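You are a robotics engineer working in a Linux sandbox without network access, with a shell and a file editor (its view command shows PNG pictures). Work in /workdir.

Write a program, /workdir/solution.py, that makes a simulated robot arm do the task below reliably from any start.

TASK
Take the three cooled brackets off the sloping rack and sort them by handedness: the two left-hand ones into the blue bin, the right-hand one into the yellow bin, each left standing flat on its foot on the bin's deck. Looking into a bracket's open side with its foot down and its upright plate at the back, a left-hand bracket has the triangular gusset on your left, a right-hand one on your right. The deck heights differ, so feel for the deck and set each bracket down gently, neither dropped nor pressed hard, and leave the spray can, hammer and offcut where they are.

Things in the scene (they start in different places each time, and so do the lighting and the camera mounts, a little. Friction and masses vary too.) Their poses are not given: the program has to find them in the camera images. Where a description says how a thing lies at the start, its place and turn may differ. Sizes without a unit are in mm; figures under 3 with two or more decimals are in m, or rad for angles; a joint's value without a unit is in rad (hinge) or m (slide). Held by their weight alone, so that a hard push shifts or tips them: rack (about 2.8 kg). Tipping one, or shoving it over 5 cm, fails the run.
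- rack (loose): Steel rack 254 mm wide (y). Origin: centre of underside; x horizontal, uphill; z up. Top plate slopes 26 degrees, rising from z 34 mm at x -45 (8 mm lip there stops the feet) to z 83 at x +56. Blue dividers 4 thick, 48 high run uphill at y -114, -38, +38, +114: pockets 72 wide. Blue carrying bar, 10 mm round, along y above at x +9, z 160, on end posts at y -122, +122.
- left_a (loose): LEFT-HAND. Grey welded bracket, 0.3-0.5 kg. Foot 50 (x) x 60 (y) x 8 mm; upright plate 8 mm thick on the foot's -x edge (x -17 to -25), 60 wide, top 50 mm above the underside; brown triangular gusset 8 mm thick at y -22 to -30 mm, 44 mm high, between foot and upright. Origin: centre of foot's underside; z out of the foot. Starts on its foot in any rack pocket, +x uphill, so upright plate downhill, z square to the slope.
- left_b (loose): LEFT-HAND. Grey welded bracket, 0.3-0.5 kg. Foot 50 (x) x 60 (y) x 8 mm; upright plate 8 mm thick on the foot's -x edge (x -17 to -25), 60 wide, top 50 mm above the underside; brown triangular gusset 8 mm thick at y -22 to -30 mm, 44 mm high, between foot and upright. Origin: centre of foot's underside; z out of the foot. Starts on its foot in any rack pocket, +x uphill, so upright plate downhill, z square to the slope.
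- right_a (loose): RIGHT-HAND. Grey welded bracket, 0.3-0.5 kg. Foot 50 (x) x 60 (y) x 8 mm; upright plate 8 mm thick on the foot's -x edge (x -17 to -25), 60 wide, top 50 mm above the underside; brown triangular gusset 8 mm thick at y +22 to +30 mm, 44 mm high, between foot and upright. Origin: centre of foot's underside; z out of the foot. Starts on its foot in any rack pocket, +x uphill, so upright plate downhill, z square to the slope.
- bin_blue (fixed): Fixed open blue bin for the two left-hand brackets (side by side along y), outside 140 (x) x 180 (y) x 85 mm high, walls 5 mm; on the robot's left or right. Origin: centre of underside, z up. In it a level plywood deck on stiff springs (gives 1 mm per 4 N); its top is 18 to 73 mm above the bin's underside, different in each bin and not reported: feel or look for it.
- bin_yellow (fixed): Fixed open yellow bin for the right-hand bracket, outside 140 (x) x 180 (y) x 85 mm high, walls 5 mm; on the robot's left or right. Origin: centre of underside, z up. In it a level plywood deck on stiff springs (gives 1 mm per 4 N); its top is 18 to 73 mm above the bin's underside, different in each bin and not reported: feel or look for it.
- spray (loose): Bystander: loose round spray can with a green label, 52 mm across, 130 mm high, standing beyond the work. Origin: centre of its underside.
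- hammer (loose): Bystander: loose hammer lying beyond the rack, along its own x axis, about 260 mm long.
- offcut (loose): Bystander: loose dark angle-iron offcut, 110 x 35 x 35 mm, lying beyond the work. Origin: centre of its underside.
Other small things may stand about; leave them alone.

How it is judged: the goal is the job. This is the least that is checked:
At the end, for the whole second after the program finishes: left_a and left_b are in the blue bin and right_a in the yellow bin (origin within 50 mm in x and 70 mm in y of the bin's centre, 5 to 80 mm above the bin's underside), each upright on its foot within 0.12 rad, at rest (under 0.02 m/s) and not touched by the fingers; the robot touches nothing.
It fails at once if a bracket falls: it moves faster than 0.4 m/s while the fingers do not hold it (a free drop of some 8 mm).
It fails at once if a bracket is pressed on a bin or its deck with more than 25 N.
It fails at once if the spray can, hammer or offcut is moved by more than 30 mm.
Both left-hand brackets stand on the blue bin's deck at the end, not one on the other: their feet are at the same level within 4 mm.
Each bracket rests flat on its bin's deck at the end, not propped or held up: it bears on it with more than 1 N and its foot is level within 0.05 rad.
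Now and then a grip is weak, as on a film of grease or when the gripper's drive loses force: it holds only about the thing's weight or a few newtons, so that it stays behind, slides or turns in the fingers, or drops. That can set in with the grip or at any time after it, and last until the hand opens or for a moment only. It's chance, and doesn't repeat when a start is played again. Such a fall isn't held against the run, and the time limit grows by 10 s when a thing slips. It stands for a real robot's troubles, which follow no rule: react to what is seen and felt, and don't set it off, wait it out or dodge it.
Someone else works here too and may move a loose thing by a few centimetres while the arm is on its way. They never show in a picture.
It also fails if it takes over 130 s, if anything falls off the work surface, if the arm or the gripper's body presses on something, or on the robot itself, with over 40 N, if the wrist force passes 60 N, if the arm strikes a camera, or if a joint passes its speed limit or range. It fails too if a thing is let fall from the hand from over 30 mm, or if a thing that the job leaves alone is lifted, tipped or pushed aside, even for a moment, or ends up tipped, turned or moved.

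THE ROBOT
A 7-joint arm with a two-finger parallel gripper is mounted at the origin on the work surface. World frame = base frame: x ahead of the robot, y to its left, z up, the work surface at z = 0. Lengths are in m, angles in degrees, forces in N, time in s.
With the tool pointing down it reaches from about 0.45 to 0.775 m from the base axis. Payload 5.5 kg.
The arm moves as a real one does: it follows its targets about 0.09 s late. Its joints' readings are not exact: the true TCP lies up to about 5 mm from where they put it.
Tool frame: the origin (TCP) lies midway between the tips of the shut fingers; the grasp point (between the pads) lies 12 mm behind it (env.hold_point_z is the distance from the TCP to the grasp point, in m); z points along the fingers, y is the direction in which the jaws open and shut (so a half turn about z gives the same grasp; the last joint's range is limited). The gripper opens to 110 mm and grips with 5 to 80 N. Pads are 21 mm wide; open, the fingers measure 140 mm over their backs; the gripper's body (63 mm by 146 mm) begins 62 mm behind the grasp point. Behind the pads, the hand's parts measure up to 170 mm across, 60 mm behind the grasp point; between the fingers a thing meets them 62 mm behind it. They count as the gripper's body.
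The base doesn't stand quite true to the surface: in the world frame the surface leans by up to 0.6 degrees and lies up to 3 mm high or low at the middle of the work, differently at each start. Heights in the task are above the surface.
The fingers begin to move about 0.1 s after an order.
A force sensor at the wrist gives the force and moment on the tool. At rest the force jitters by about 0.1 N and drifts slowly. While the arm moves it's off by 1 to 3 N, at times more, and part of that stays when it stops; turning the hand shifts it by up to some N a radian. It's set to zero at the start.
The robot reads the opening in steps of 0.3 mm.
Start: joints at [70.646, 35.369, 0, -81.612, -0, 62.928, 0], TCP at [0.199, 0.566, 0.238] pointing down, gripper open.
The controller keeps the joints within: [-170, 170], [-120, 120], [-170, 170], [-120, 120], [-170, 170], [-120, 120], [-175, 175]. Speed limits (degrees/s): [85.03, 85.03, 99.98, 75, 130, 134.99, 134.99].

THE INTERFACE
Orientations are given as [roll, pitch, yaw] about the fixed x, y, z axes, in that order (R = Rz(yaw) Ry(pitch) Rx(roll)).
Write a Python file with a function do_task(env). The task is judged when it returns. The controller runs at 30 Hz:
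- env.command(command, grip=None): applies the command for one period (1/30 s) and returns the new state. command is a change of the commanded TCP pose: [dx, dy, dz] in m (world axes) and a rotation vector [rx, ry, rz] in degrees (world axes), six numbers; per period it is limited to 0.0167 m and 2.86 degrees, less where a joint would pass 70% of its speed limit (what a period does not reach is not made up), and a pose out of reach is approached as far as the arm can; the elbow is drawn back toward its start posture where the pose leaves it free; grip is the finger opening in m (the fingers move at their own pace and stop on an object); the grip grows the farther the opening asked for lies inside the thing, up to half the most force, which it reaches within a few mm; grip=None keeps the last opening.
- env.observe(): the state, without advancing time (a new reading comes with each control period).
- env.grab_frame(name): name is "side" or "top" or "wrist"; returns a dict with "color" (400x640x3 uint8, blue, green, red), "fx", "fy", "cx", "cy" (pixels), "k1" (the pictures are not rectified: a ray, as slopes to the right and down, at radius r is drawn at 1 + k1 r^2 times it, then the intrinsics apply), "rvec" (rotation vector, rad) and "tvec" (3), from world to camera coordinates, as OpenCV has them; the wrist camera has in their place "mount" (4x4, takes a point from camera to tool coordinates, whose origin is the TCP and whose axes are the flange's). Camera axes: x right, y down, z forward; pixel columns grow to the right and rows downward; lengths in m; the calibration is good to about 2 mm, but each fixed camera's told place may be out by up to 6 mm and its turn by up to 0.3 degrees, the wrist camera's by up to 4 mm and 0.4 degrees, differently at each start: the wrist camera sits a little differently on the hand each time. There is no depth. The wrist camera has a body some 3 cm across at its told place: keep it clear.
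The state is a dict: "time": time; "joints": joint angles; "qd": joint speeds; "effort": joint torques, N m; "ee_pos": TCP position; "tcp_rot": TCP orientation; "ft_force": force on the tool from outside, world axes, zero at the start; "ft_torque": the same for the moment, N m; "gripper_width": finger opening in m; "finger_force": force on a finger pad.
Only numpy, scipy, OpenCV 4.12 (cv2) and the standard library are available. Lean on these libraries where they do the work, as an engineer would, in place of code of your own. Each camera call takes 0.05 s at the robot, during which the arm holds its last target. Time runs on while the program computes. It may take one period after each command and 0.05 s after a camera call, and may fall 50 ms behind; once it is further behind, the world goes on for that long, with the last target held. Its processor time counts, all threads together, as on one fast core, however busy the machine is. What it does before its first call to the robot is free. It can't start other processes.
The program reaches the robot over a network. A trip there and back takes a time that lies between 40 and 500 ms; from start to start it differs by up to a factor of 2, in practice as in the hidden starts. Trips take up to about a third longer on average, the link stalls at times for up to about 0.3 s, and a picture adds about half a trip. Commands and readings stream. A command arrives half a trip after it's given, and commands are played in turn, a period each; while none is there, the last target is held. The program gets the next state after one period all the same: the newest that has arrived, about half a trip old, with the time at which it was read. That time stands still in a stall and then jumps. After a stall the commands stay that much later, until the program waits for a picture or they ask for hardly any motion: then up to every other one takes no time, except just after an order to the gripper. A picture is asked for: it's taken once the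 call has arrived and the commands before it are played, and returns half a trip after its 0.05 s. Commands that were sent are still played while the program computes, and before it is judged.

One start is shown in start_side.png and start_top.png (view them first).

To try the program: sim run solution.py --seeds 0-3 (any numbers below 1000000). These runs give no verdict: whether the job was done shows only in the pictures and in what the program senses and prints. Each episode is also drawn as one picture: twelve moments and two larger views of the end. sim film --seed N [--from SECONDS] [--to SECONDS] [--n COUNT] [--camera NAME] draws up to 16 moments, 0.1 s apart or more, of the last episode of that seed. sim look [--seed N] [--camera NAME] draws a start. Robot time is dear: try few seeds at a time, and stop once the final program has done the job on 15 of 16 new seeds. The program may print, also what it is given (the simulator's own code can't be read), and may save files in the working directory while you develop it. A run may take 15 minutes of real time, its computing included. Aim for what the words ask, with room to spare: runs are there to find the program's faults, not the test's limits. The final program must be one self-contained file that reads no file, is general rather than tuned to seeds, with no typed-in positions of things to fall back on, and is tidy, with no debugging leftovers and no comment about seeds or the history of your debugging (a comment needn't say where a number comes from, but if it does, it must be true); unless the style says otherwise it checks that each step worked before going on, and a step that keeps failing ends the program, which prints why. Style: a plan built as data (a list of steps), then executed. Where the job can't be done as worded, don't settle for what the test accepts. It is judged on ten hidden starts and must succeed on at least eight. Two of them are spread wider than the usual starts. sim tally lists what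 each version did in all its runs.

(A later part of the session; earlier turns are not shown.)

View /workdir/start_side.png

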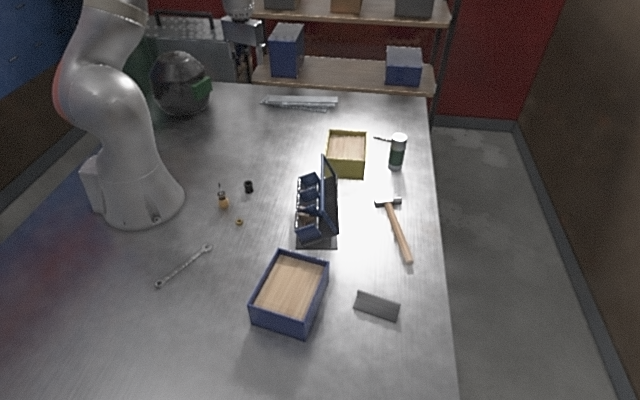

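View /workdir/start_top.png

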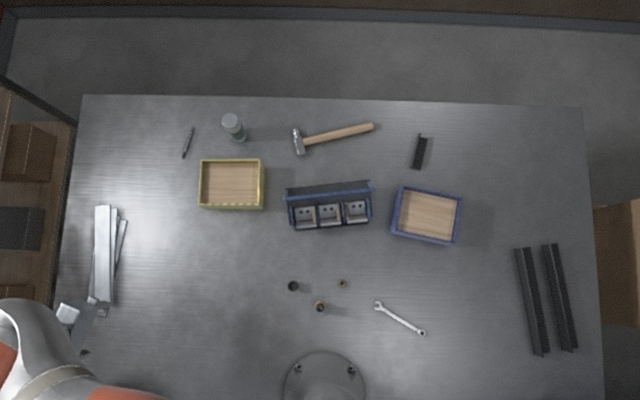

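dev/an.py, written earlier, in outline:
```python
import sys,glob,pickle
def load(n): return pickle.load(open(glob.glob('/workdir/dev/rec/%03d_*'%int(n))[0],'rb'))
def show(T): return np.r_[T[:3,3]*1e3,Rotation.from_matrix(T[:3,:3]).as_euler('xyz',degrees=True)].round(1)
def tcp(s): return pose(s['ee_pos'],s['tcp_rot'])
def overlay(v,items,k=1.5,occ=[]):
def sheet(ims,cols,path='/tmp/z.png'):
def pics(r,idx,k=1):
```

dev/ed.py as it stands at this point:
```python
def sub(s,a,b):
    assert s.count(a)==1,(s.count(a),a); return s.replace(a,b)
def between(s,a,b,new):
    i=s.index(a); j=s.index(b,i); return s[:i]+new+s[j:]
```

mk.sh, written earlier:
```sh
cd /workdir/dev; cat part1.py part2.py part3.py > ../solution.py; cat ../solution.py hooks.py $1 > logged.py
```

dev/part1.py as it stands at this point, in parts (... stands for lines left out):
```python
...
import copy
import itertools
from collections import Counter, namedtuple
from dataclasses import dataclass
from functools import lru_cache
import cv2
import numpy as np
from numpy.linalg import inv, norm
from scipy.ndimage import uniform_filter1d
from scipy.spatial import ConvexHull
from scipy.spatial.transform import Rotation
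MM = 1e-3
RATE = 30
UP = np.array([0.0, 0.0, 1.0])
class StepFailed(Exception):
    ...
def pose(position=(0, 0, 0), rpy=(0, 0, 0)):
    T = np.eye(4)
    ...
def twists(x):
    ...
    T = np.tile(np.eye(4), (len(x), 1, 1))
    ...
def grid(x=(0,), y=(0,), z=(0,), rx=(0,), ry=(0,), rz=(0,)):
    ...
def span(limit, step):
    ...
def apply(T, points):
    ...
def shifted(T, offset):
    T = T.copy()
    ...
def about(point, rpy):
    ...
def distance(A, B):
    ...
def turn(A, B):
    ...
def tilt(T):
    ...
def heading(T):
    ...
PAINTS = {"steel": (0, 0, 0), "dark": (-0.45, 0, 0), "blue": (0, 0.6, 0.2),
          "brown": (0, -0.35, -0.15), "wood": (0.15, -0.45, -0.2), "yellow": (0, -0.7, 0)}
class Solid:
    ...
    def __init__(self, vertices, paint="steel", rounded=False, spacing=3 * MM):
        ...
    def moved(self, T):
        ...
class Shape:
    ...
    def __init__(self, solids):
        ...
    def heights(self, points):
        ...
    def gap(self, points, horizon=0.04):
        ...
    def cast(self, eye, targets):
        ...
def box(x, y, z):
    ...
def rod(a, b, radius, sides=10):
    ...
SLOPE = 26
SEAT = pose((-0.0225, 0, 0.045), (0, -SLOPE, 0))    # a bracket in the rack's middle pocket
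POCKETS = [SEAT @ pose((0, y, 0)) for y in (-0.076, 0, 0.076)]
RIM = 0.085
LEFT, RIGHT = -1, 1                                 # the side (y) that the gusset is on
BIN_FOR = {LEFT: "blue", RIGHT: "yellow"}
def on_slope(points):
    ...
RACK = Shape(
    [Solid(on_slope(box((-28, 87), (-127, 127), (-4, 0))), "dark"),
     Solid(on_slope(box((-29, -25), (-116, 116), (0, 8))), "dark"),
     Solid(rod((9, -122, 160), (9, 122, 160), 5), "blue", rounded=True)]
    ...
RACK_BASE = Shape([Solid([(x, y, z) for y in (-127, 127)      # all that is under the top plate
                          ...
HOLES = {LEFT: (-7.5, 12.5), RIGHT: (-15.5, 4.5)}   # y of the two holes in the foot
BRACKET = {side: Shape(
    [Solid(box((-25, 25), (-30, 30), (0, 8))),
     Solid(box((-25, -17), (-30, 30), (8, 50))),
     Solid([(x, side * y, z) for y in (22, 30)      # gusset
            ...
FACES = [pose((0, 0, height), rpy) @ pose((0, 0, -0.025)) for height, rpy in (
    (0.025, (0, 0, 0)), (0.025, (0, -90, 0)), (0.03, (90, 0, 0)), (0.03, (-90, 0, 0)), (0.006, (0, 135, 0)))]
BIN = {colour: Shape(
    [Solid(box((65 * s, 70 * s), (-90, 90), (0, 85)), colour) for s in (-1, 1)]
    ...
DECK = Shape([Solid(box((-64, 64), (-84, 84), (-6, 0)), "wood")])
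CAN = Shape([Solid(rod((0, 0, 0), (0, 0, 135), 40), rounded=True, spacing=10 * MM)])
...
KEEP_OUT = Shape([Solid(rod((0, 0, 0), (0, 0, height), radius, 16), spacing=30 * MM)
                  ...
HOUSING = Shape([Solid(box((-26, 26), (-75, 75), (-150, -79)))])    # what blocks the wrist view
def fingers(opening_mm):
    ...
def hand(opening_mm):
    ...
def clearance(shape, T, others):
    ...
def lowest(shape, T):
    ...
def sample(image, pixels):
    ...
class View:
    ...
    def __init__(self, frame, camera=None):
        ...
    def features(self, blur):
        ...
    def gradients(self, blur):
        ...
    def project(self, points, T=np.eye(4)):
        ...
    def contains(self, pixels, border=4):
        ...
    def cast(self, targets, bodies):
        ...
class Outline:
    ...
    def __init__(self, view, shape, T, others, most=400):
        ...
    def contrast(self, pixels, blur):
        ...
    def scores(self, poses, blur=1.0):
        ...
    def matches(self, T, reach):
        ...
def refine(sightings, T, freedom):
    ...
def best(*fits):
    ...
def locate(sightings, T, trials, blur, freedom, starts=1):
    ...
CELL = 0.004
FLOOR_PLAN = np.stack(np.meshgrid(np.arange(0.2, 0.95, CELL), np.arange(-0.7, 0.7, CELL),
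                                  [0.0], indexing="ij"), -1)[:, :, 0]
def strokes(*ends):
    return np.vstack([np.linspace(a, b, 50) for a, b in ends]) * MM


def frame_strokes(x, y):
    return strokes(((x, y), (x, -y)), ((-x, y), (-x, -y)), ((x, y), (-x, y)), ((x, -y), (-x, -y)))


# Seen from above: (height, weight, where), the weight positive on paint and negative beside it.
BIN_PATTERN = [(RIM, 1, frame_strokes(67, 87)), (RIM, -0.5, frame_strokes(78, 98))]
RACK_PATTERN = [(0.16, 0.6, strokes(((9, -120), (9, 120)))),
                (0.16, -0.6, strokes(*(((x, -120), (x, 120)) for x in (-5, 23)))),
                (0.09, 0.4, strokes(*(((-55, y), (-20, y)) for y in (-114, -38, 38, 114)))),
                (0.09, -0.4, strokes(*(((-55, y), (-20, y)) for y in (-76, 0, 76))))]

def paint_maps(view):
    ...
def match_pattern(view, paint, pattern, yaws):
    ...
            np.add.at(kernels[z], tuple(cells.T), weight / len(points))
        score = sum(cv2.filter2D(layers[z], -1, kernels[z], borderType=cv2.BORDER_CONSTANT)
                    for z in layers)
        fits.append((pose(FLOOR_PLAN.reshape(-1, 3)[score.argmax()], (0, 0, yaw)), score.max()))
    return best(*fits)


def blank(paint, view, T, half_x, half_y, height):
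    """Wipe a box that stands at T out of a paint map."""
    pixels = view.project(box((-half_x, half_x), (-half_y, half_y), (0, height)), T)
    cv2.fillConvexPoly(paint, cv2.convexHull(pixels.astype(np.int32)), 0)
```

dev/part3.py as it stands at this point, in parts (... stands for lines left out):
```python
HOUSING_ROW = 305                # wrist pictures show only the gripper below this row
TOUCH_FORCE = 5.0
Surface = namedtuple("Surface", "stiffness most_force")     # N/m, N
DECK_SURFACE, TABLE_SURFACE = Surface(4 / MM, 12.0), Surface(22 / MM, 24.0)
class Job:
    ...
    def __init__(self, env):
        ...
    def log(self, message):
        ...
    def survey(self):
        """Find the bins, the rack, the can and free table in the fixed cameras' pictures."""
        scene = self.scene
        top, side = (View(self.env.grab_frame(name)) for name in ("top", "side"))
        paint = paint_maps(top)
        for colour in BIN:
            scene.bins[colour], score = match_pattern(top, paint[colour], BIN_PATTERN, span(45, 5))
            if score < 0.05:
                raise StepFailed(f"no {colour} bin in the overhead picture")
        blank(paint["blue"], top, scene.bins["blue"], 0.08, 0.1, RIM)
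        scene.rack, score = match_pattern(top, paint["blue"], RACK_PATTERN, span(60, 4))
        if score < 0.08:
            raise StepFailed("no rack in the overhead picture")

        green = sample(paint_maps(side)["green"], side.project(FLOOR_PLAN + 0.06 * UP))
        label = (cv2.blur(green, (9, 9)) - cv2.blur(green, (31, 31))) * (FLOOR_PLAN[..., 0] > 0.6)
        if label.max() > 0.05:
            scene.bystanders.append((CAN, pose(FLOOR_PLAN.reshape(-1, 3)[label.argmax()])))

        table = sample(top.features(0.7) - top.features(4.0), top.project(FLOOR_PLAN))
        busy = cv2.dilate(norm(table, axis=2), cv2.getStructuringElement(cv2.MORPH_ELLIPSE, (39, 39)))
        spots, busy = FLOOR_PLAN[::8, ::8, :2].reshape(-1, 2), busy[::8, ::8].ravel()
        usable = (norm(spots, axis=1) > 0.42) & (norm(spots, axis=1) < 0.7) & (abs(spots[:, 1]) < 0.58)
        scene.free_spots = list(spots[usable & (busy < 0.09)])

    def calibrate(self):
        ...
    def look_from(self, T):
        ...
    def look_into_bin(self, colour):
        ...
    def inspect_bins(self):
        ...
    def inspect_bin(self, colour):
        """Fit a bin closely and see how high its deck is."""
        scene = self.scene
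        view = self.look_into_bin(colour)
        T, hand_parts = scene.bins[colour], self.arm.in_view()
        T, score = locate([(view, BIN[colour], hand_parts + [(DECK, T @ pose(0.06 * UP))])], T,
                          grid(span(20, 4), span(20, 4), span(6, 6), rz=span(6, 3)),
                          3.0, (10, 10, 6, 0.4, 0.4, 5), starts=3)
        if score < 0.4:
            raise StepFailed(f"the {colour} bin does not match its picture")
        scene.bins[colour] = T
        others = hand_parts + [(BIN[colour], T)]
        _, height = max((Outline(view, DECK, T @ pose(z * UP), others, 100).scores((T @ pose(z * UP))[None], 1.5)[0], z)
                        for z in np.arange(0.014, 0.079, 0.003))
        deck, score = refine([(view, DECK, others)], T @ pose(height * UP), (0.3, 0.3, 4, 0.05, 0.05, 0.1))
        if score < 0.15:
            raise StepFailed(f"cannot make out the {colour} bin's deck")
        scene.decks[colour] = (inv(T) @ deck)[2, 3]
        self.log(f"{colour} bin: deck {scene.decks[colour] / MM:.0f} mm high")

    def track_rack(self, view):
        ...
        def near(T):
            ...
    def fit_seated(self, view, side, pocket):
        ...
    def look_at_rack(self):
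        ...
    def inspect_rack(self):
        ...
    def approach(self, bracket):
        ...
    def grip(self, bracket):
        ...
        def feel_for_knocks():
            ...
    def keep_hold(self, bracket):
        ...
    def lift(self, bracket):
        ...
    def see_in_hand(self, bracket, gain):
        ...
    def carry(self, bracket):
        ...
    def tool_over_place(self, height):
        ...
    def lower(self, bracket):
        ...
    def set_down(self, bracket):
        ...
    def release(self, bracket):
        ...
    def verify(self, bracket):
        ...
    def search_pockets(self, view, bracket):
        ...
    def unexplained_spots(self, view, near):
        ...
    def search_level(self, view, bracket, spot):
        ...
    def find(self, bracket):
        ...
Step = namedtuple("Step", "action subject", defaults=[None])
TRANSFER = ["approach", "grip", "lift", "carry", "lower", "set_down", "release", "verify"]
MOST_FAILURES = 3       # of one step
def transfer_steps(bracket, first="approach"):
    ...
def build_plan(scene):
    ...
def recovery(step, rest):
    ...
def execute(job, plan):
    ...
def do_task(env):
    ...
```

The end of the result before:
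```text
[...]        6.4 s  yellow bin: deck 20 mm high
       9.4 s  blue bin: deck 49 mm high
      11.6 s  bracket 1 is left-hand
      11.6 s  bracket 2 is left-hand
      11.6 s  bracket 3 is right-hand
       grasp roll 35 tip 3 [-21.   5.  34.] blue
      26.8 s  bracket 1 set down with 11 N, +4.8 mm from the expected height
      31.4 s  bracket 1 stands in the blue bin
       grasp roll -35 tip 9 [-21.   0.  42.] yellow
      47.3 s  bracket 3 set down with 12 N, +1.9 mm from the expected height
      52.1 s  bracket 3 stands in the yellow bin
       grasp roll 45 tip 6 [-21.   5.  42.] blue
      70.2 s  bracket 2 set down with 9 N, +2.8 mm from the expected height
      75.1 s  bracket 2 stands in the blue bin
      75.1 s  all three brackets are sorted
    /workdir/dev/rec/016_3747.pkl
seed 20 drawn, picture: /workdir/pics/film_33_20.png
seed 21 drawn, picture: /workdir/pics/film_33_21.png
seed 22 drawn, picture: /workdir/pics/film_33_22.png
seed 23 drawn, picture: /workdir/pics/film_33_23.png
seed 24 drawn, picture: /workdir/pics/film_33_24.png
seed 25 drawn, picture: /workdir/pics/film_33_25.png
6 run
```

```bash
cd /workdir/dev; python3 - <<'E'
from an import *
r=load(11); v=View(r['frames'][0][1]); p=paint_maps(v)
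g=lambda m:cv2.cvtColor((m*255).astype(np.uint8),8)
sheet([cv2.resize(x,None,fx=1.5,fy=1.5) for x in (v.frame['color'],g(p['blue']),r['frames'][1][1]['color'],g(p['yellow']))],2)
for n in range(9,17):
    r=load(n); d={}
    for i,c,nm,T0,T,s,m in r['fits']: d.setdefault(m+' '+nm.replace('L','B').replace('R','B'),[]).append(round(float(s),2))
    print(n,d)
    print('   ',[show(inv(T0)@T)[1:4].tolist() for i,c,nm,T0,T,s,m in r['fits'] if m=='carry'], [round(distance(T0,T)*1e3,1) for i,c,nm,T0,T,s,m in r['fits'] if nm=='rack'])
forces(load(16))
E
```

View /tmp/z.png

View /workdir/pics/film_33_25.png

```text
9 {'calibrate fingers': [0.73], 'inspect_bin blue': [0.84], 'inspect_bin deck': [0.99, 0.58], 'inspect_bin yellow': [0.82], 'inspect_rack rack': [0.7], 'inspect_rack B': [0.47, 0.83, 0.82, 0.56, 0.8, 0.49], 'approach rack': [0.74, 0.77, 0.66], 'approach B': [0.87, 0.79, 0.87], 'carry B': [0.7, 0.75, 0.67], 'lower B': [0.64, 0.72, 0.54, 0.56], 'verify B': [0.8, 0.77, 0.55]}
    [[0.9, -2.2, 0.1], [-0.4, -0.2, -1.3], [0.2, -1.6, -0.3]] [np.float64(6.0), np.float64(1.1), np.float64(0.7), np.float64(0.6)]
10 {'calibrate fingers': [0.77], 'inspect_bin yellow': [0.88], 'inspect_bin deck': [0.77, 0.99], 'inspect_bin blue': [0.89], 'inspect_rack rack': [0.74], 'inspect_rack B': [0.79, 0.44, 0.55, 0.81, 0.82, 0.53], 'approach rack': [0.64, 0.73, 0.76], 'approach B': [0.82, 0.77, 0.77], 'carry B': [0.54, 0.56, 0.74, 0.63], 'lower B': [0.45, 0.52, 0.75, 0.6], 'verify B': [0.77, 0.76, 0.83]}
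    [[-2.9, 2.2, 2.9], [6.1, -4.4, -0.5], [-0.6, -1.1, -0.3], [-0.2, -0.5, -0.5]] [np.float64(4.4), np.float64(2.0), np.float64(1.2), np.float64(0.5)]
11 {'calibrate fingers': [0.73], 'inspect_bin blue': [0.22, 0.23, 0.22]}
    [] []
12 {'calibrate fingers': [0.75], 'inspect_bin blue': [0.88], 'inspect_bin deck': [0.96, 0.7], 'inspect_bin yellow': [0.85], 'inspect_rack rack': [0.72], 'inspect_rack B': [0.79, 0.49, 0.79, 0.53, 0.4, 0.74], 'approach rack': [0.83, 0.88, 0.8], 'approach B': [0.92, 0.88, 0.81], 'carry B': [0.71, 0.82, 0.85], 'lower B': [0.67, 0.7, 0.81], 'verify B': [0.77, 0.82, 0.59]}
    [[0.2, -1.8, -0.6], [-1.2, -1.9, 0.2], [-0.8, -1.4, -0.1]] [np.float64(10.6), np.float64(2.2), np.float64(2.2), np.float64(0.6)]
13 {'calibrate fingers': [0.76], 'inspect_bin yellow': [0.84], 'inspect_bin deck': [0.66, 1.0], 'inspect_bin blue': [0.88], 'inspect_rack rack': [0.64], 'inspect_rack B': [0.79, 0.52, 0.58, 0.82, 0.84, 0.55], 'approach rack': [0.85, 0.8, 0.76], 'approach B': [0.79, 0.85, 0.88], 'carry B': [0.8, 0.77, 0.78], 'lower B': [0.8, 0.73, 0.66], 'verify B': [0.73, 0.75, 0.82]}
    [[-1.1, -2.1, -0.1], [-0.1, -0.7, 0.3], [-0.7, -1.2, 0.2]] [np.float64(9.3), np.float64(1.6), np.float64(1.3), np.float64(0.6)]
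14 {'calibrate fingers': [0.69], 'inspect_bin blue': [0.9], 'inspect_bin deck': [0.99, 0.69], 'inspect_bin yellow': [0.84], 'inspect_rack rack': [0.68], 'inspect_rack B': [0.48, 0.86, 0.84, 0.62, 0.8, 0.54], 'approach rack': [0.85, 0.82, 0.73], 'approach B': [0.89, 0.89, 0.88], 'carry B': [0.79, 0.71, 0.72], 'lower B': [0.67, 0.52, 0.53, 0.52, 0.5], 'verify B': [0.76, 0.82, 0.59]}
    [[1.3, -2.8, 0.1], [1.8, -6.7, 0.5], [1.4, -2.1, -0.8]] [np.float64(8.2), np.float64(1.3), np.float64(0.8), np.float64(0.5)]
15 {'calibrate fingers': [0.65], 'inspect_bin yellow': [0.81], 'inspect_bin deck': [0.66, 0.99], 'inspect_bin blue': [0.78], 'inspect_rack rack': [0.72], 'inspect_rack B': [0.8, 0.44, 0.85, 0.64, 0.58, 0.85], 'approach rack': [0.74, 0.87, 0.76], 'approach B': [0.69, 0.87, 0.72], 'carry B': [0.74, 0.8, 0.84], 'lower B': [0.7, 0.67, 0.78], 'verify B': [0.73, 0.78, 0.77]}
    [[-1.0, -1.3, 0.5], [-1.3, -1.1, 0.2], [-0.7, -0.8, 0.1]] [np.float64(9.8), np.float64(0.7), np.float64(1.2), np.float64(0.6)]
16 {'calibrate fingers': [0.75], 'inspect_bin yellow': [0.84], 'inspect_bin deck': [0.63, 1.0], 'inspect_bin blue': [0.76], 'inspect_rack rack': [0.75], 'inspect_rack B': [0.75, 0.4, 0.83, 0.58, 0.44, 0.81], 'approach rack': [0.78, 0.74, 0.78], 'approach B': [0.88, 0.77, 0.73], 'carry B': [0.57, 0.76, 0.71], 'lower B': [0.51, 0.52, 0.62, 0.44, 0.43], 'verify B': [0.73, 0.77, 0.71]}
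    [[0.5, -1.1, -0.3], [-1.8, -1.2, -0.4], [1.3, -1.1, -0.2]] [np.float64(2.0), np.float64(2.7), np.float64(3.0), np.float64(3.0)]
   0.0 calibrate    Fmax   0.2 Fend [ 0.  -0.2  0. ] w 30.1 ff 0.0 q4min -81.6 |q3| 0 q6min 63 |q7| 0
   3.8 inspect_bin  Fmax   4.1 Fend [ 0.7 -4.   0.1] w 30.1 ff 0.0 q4min -112.0 |q3| 16 q6min 49 |q7| 10
   6.4 inspect_bin  Fmax   3.8 Fend [-1.9 -3.  -0.1] w 30.1 ff 0.0 q4min -114.0 |q3| 18 q6min 48 |q7| 46
   9.4 inspect_rack Fmax   3.6 Fend [0.5 2.3 0.7] w 30.1 ff 0.0 q4min -110.8 |q3| 13 q6min 52 |q7| 47
  11.6 approach     Fmax   2.7 Fend [-0.6 -1.5 -0.1] w 34.1 ff 0.0 q4min -117.3 |q3| 14 q6min 51 |q7| 8
  14.5 grip         Fmax  15.6 Fend [-7.  -1.3 12.5] w 8.3 ff 39.8 q4min -118.5 |q3| 11 q6min 47 |q7| 11
  16.8 lift         Fmax  14.3 Fend [-0.1 -0.1 -4.4] w 7.9 ff 39.9 q4min -117.7 |q3| 4 q6min 47 |q7| 11
  18.2 carry        Fmax   7.8 Fend [ 0.6 -0.8 -7.8] w 7.9 ff 39.9 q4min -116.5 |q3| 4 q6min 55 |q7| 34
  21.4 lower        Fmax   5.5 Fend [ 0.3 -0.5 -4.8] w 7.9 ff 39.9 q4min -47.5 |q3| 5 q6min 92 |q7| 36
  23.4 set_down     Fmax   6.7 Fend [-1.9  1.2  6.3] w 7.9 ff 39.9 q4min -46.2 |q3| 9 q6min 91 |q7| 37
  27.2 release      Fmax   6.5 Fend [-0.6  0.3  0.2] w 34.1 ff 0.0 q4min -46.4 |q3| 10 q6min 91 |q7| 38
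  28.7 verify       Fmax   1.7 Fend [0.  1.3 0.7] w 34.1 ff 0.0 q4min -81.0 |q3| 17 q6min 62 |q7| 39
  31.4 approach     Fmax   4.5 Fend [-0.7  1.1 -0.7] w 34.1 ff 0.0 q4min -113.6 |q3| 14 q6min 61 |q7| 36
  34.8 grip         Fmax  15.1 Fend [-6.1  2.9 11.3] w 10.3 ff 39.3 q4min -118.5 |q3| 9 q6min 42 |q7| 26
  37.2 lift         Fmax  13.3 Fend [-0.6 -1.2 -4.3] w 7.9 ff 39.9 q4min -118.3 |q3| 5 q6min 42 |q7| 31
  38.6 carry        Fmax   5.1 Fend [-1.3  0.7 -4.6] w 7.9 ff 39.9 q4min -114.1 |q3| 5 q6min 57 |q7| 35
  41.0 lower        Fmax   5.2 Fend [ 0.1  0.6 -5.2] w 7.9 ff 39.9 q4min -97.2 |q3| 4 q6min 60 |q7| 35
  43.3 set_down     Fmax   8.3 Fend [-1.8  2.4  7.6] w 7.9 ff 40.0 q4min -96.6 |q3| 12 q6min 56 |q7| 38
  47.7 release      Fmax   8.1 Fend [-0.2  1.6 -0.4] w 34.1 ff 0.0 q4min -97.2 |q3| 13 q6min 56 |q7| 41
  49.5 verify       Fmax   1.8 Fend [-0.1  0.4  1.3] w 34.1 ff 0.0 q4min -111.5 |q3| 21 q6min 50 |q7| 43
  52.1 approach     Fmax   3.7 Fend [-1.5 -1.6 -0.5] w 34.1 ff 0.0 q4min -115.3 |q3| 27 q6min 49 |q7| 16
  55.3 grip         Fmax  18.0 Fend [-5.5 -1.3 10.3] w 8.9 ff 39.4 q4min -117.9 |q3| 23 q6min 59 |q7| 12
  57.5 lift         Fmax  11.7 Fend [ 1.1  0.6 -3.3] w 7.9 ff 39.9 q4min -117.8 |q3| 14 q6min 59 |q7| 16
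  58.9 carry        Fmax   5.2 Fend [ 1.9  0.7 -4.4] w 7.9 ff 39.9 q4min -115.2 |q3| 16 q6min 32 |q7| 81
  63.6 lower        Fmax   4.2 Fend [ 0.3 -0.2 -3.9] w 7.9 ff 39.9 q4min -88.0 |q3| 26 q6min 22 |q7| 77
  65.6 set_down     Fmax   7.0 Fend [1.2 2.3 6.4] w 7.9 ff 39.9 q4min -87.4 |q3| 35 q6min 17 |q7| 84
  70.7 release      Fmax   7.0 Fend [ 0.5  0.7 -0.3] w 34.1 ff 0.0 q4min -87.5 |q3| 37 q6min 17 |q7| 88
  72.2 verify       Fmax   2.1 Fend [-0.5  0.5  0.4] w 34.1 ff 0.0 q4min -88.1 |q3| 36 q6min 18 |q7| 92
```

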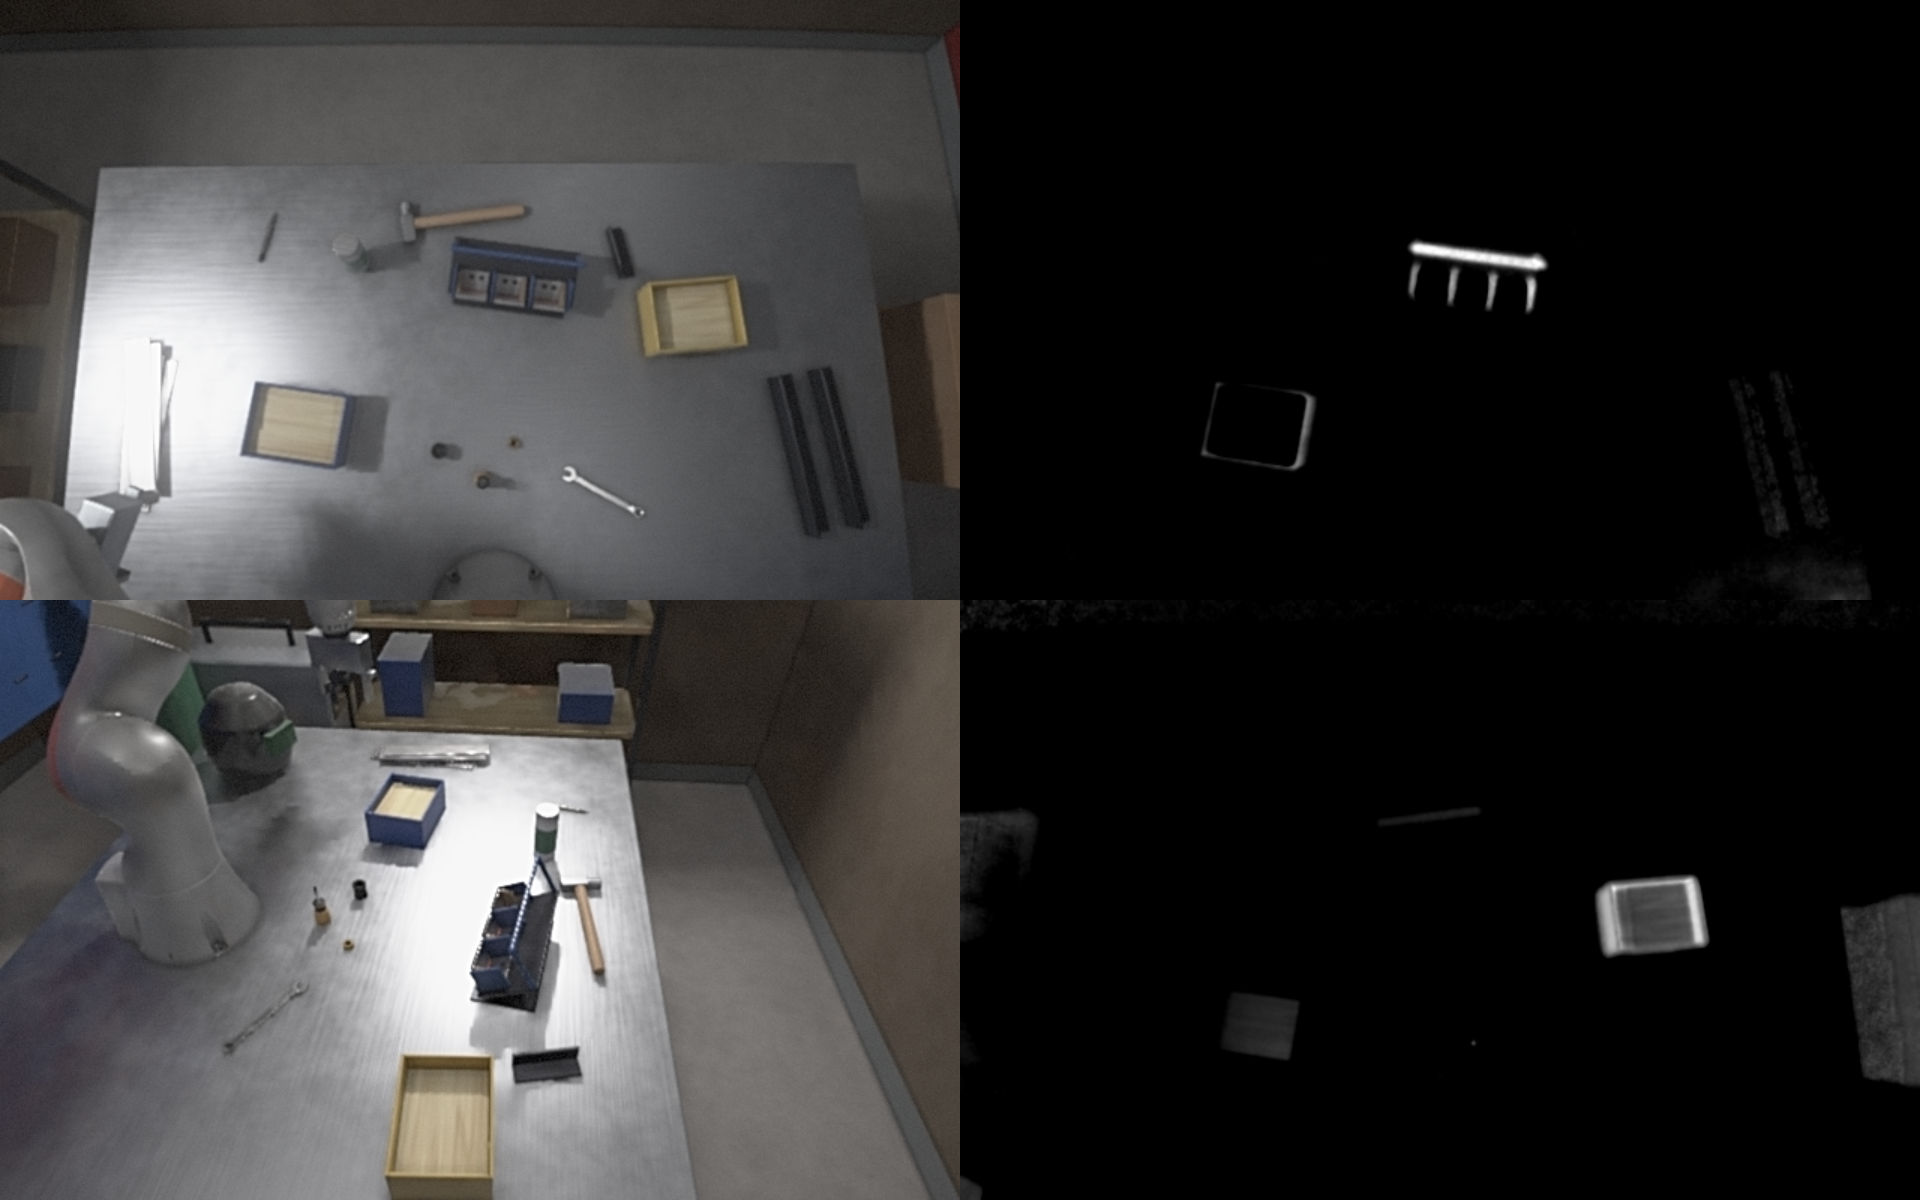

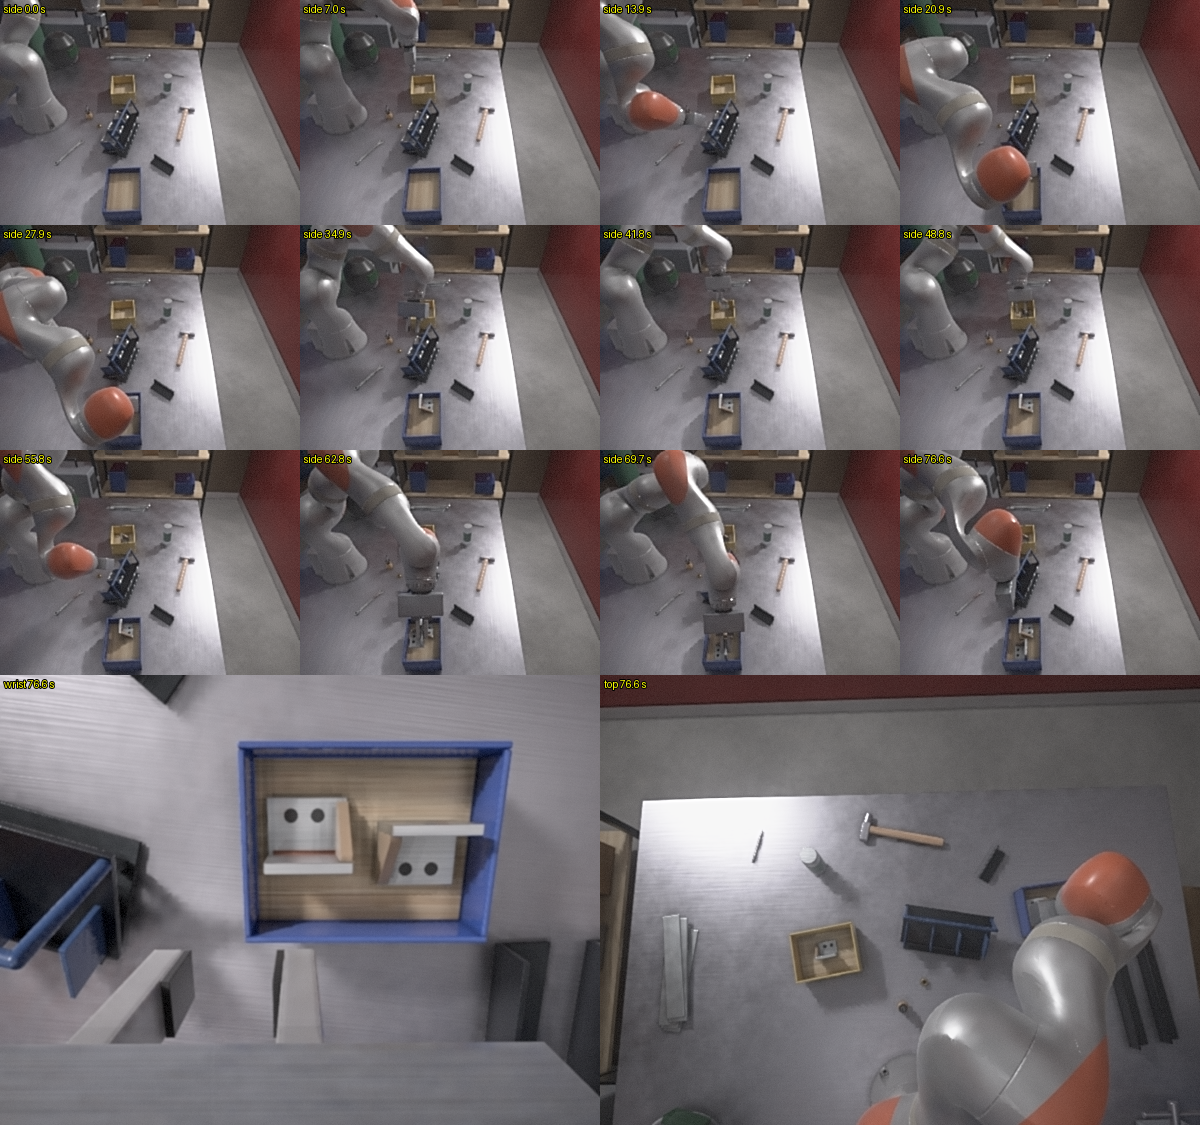

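```bash
cd /workdir; for s in $(seq 100 159); do sim look --seed $s --camera top; done | sed 's/picture: //' > dev/looks.txt; cd dev; python3 - <<'E'
from ed import *
s=open('part1.py').read()
s=between(s,"# Seen from above:","def blank(",'''# Seen from above: (paint, height, weight, where), the weight positive on the paint and negative beside it.
BIN_PATTERN = [("wood", 0.05, 0.6, np.vstack([frame_strokes(50, 65), frame_strokes(25, 35)])),
               ("wood", 0.05, -0.6, frame_strokes(92, 125)),
               ("rim", RIM, 0.5, frame_strokes(67, 87)),
               ("rim", RIM, -0.3, frame_strokes(78, 98))]
RACK_PATTERN = [("blue", 0.16, 0.6, strokes(((9, -120), (9, 120)))),
                ("blue", 0.16, -0.6, strokes(*(((x, -120), (x, 120)) for x in (-5, 23)))),
                ("blue", 0.09, 0.4, strokes(*(((-55, y), (-20, y)) for y in (-114, -38, 38, 114)))),
                ("blue", 0.09, -0.4, strokes(*(((-55, y), (-20, y)) for y in (-76, 0, 76))))]


def paint_maps(view):
    """How much each pixel looks like each paint, from 0 to 1."""
    brightness, blue, green = cv2.split(view.features(0.7))
    blue, green = 0.6 * blue / brightness, 0.6 * green / brightness
    maps = {"blue": (blue - 0.03) / 0.22, "yellow": (green - blue - 0.08) / 0.3,
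            "wood": (-blue - 0.05) / 0.15, "green": np.minimum(green, green - blue + 0.04) / 0.15}
    maps["rim"] = np.maximum(maps["blue"], maps["yellow"])
    return {paint: values.clip(0, 1) for paint, values in maps.items()}


def match_pattern(view, maps, pattern, yaws):
    """The level pose at which a pattern best matches the paint maps, and its score."""
    layers = {(paint, z): sample(maps[paint], view.project(FLOOR_PLAN + z * UP)) for paint, z, _, _ in pattern}
    half, fits = 40, []
    for yaw in yaws:
        kernels = {layer: np.zeros((2 * half + 1,) * 2, np.float32) for layer in layers}
        for paint, z, weight, points in pattern:
            cells = np.rint(points @ pose(rpy=(0, 0, yaw))[:2, :2].T / CELL).astype(int) + half
            np.add.at(kernels[paint, z], tuple(cells.T), weight / len(points))
        score = sum(cv2.filter2D(layers[layer], -1, kernels[layer], borderType=cv2.BORDER_CONSTANT)
                    for layer in layers)
        fits.append((pose(FLOOR_PLAN.reshape(-1, 3)[score.argmax()], (0, 0, yaw)), score.max()))
    return best(*fits)


''')
s=s[:s.index("def blank(")]+'''def find_bins_and_rack(top):
    """Rough poses from the overhead picture: ({colour: pose}, the rack's pose)."""
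    maps, bins = paint_maps(top), []
    rim = np.insert(frame_strokes(67, 87), 2, RIM, axis=1)
    for _ in BIN:
        T, score = match_pattern(top, maps, BIN_PATTERN, span(40, 5))
        if score < 0.25:
            raise StepFailed("cannot see both bins in the overhead picture")
        bins.append((T, sample(maps["blue"] - maps["yellow"], top.project(rim, T)[None]).mean()))
        outline = cv2.convexHull(top.project(box((-0.08, 0.08), (-0.1, 0.1), (0, RIM)), T).astype(np.int32))
        for values in maps.values():
            cv2.fillConvexPoly(values, outline, 0)
    (yellow, _), (blue, _) = sorted(bins, key=lambda fit: fit[1])
    rack, score = match_pattern(top, maps, RACK_PATTERN, span(60, 4))
    if score < 0.08:
        raise StepFailed("cannot see the rack in the overhead picture")
    return {"blue": blue, "yellow": yellow}, rack
'''
open('part1.py','w').write(s)
s=open('part3.py').read()
s=between(s,"        paint = paint_maps(top)\n","\n        green = ","        scene.bins, scene.rack = find_bins_and_rack(top)\n")
s=sub(s,"grid(span(20, 4), span(20, 4), span(6, 6), rz=span(6, 3))","grid(span(28, 4), span(28, 4), span(6, 6), rz=span(9, 3))")
open('part3.py','w').write(s)
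E
sh mk.sh; cat > b6.py <<'E'
from an import *
import an
fr=[load(n)['frames'][0][1] for n in (11,5,4)]+[dict(load(0)['frames'][0][1],color=cv2.imread(p.strip())) for p in open('looks.txt')]
sc=[]; _m=an.match_pattern
def mp(*a): r=_m(*a); sc.append(round(float(r[1]),2)); return r
an.match_pattern=mp
out=[]
for f in fr:
    v=View(f); sc.clear(); o=f['color'].copy()
    try:
        b,r=find_bins_and_rack(v)
        for c,T in b.items():
            for u in v.project(np.insert(frame_strokes(67,87),2,RIM,axis=1)[::5],T): cv2.circle(o,tuple(np.rint(u).astype(int).tolist()),1,(255,255,0) if c=='blue' else (0,0,255),-1)
        for _,z,w,p in RACK_PATTERN[::2]:
            for u in v.project(np.insert(p,2,z,axis=1)[::6],r): cv2.circle(o,tuple(np.rint(u).astype(int).tolist()),1,(0,255,0),-1)
    except StepFailed as e: print(e)
    print(sc,r[0,3].round(2),end='; '); out.append(cv2.resize(o[120:330,130:540],None,fx=.66,fy=.66,interpolation=cv2.INTER_AREA))
sheet(out,7)
E
python3 b6.py
```

View /tmp/z.png

```text
[0.8, 0.55, 0.68] 0.66; [0.77, 0.67, 0.56] 0.66; [0.8, 0.73, 0.51] 0.65; [0.84, 0.83, 0.57] 0.56; [0.82, 0.81, 0.62] 0.52; [0.83, 0.73, 0.63] 0.49; [0.84, 0.8, 0.61] 0.67; [0.86, 0.82, 0.6] 0.56; [0.89, 0.87, 0.56] 0.49; [0.88, 0.79, 0.61] 0.65; [0.89, 0.79, 0.58] 0.52; [0.91, 0.8, 0.64] 0.55; [0.9, 0.84, 0.62] 0.54; [0.82, 0.8, 0.7] 0.69; [0.85, 0.81, 0.55] 0.52; [0.89, 0.83, 0.61] 0.58; [0.84, 0.76, 0.6] 0.52; [0.89, 0.86, 0.66] 0.59; [0.75, 0.65, 0.61] 0.54; [0.87, 0.62, 0.56] 0.47; [0.88, 0.85, 0.64] 0.54; [0.9, 0.82, 0.65] 0.56; [0.88, 0.85, 0.64] 0.67; [0.86, 0.78, 0.7] 0.63; [0.82, 0.81, 0.55] 0.47; [0.76, 0.76, 0.61] 0.68; [0.84, 0.81, 0.52] 0.46; [0.85, 0.75, 0.57] 0.5; [0.88, 0.73, 0.65] 0.51; [0.79, 0.72, 0.65] 0.54; [0.79, 0.79, 0.56] 0.52; [0.81, 0.76, 0.59] 0.64; [0.9, 0.76, 0.6] 0.56; [0.84, 0.83, 0.59] 0.49; [0.87, 0.84, 0.66] 0.6; [0.86, 0.85, 0.62] 0.57; [0.9, 0.75, 0.66] 0.5; [0.86, 0.8, 0.64] 0.65; [0.91, 0.87, 0.69] 0.54; [0.85, 0.81, 0.62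] 0.6; [0.81, 0.77, 0.57] 0.58; [0.83, 0.78, 0.46] 0.58; [0.76, 0.76, 0.54] 0.55; [0.81, 0.81, 0.51] 0.47; [0.83, 0.78, 0.61] 0.6; [0.77, 0.75, 0.59] 0.54; [0.77, 0.73, 0.66] 0.61; [0.87, 0.74, 0.69] 0.57; [0.91, 0.82, 0.6] 0.46; [0.84, 0.8, 0.64] 0.48; [0.88, 0.83, 0.73] 0.65; [0.88, 0.86, 0.66] 0.6; [0.85, 0.83, 0.58] 0.5; [0.88, 0.85, 0.62] 0.5; [0.82, 0.75, 0.57] 0.66; [0.9, 0.84, 0.58] 0.62; [0.85, 0.73, 0.59] 0.7; [0.84, 0.84, 0.58] 0.61; [0.85, 0.85, 0.67] 0.53; [0.85, 0.8, 0.66] 0.59; [0.86, 0.81, 0.65] 0.61; [0.89, 0.66, 0.61] 0.65; [0.87, 0.81, 0.63] 0.66;
```

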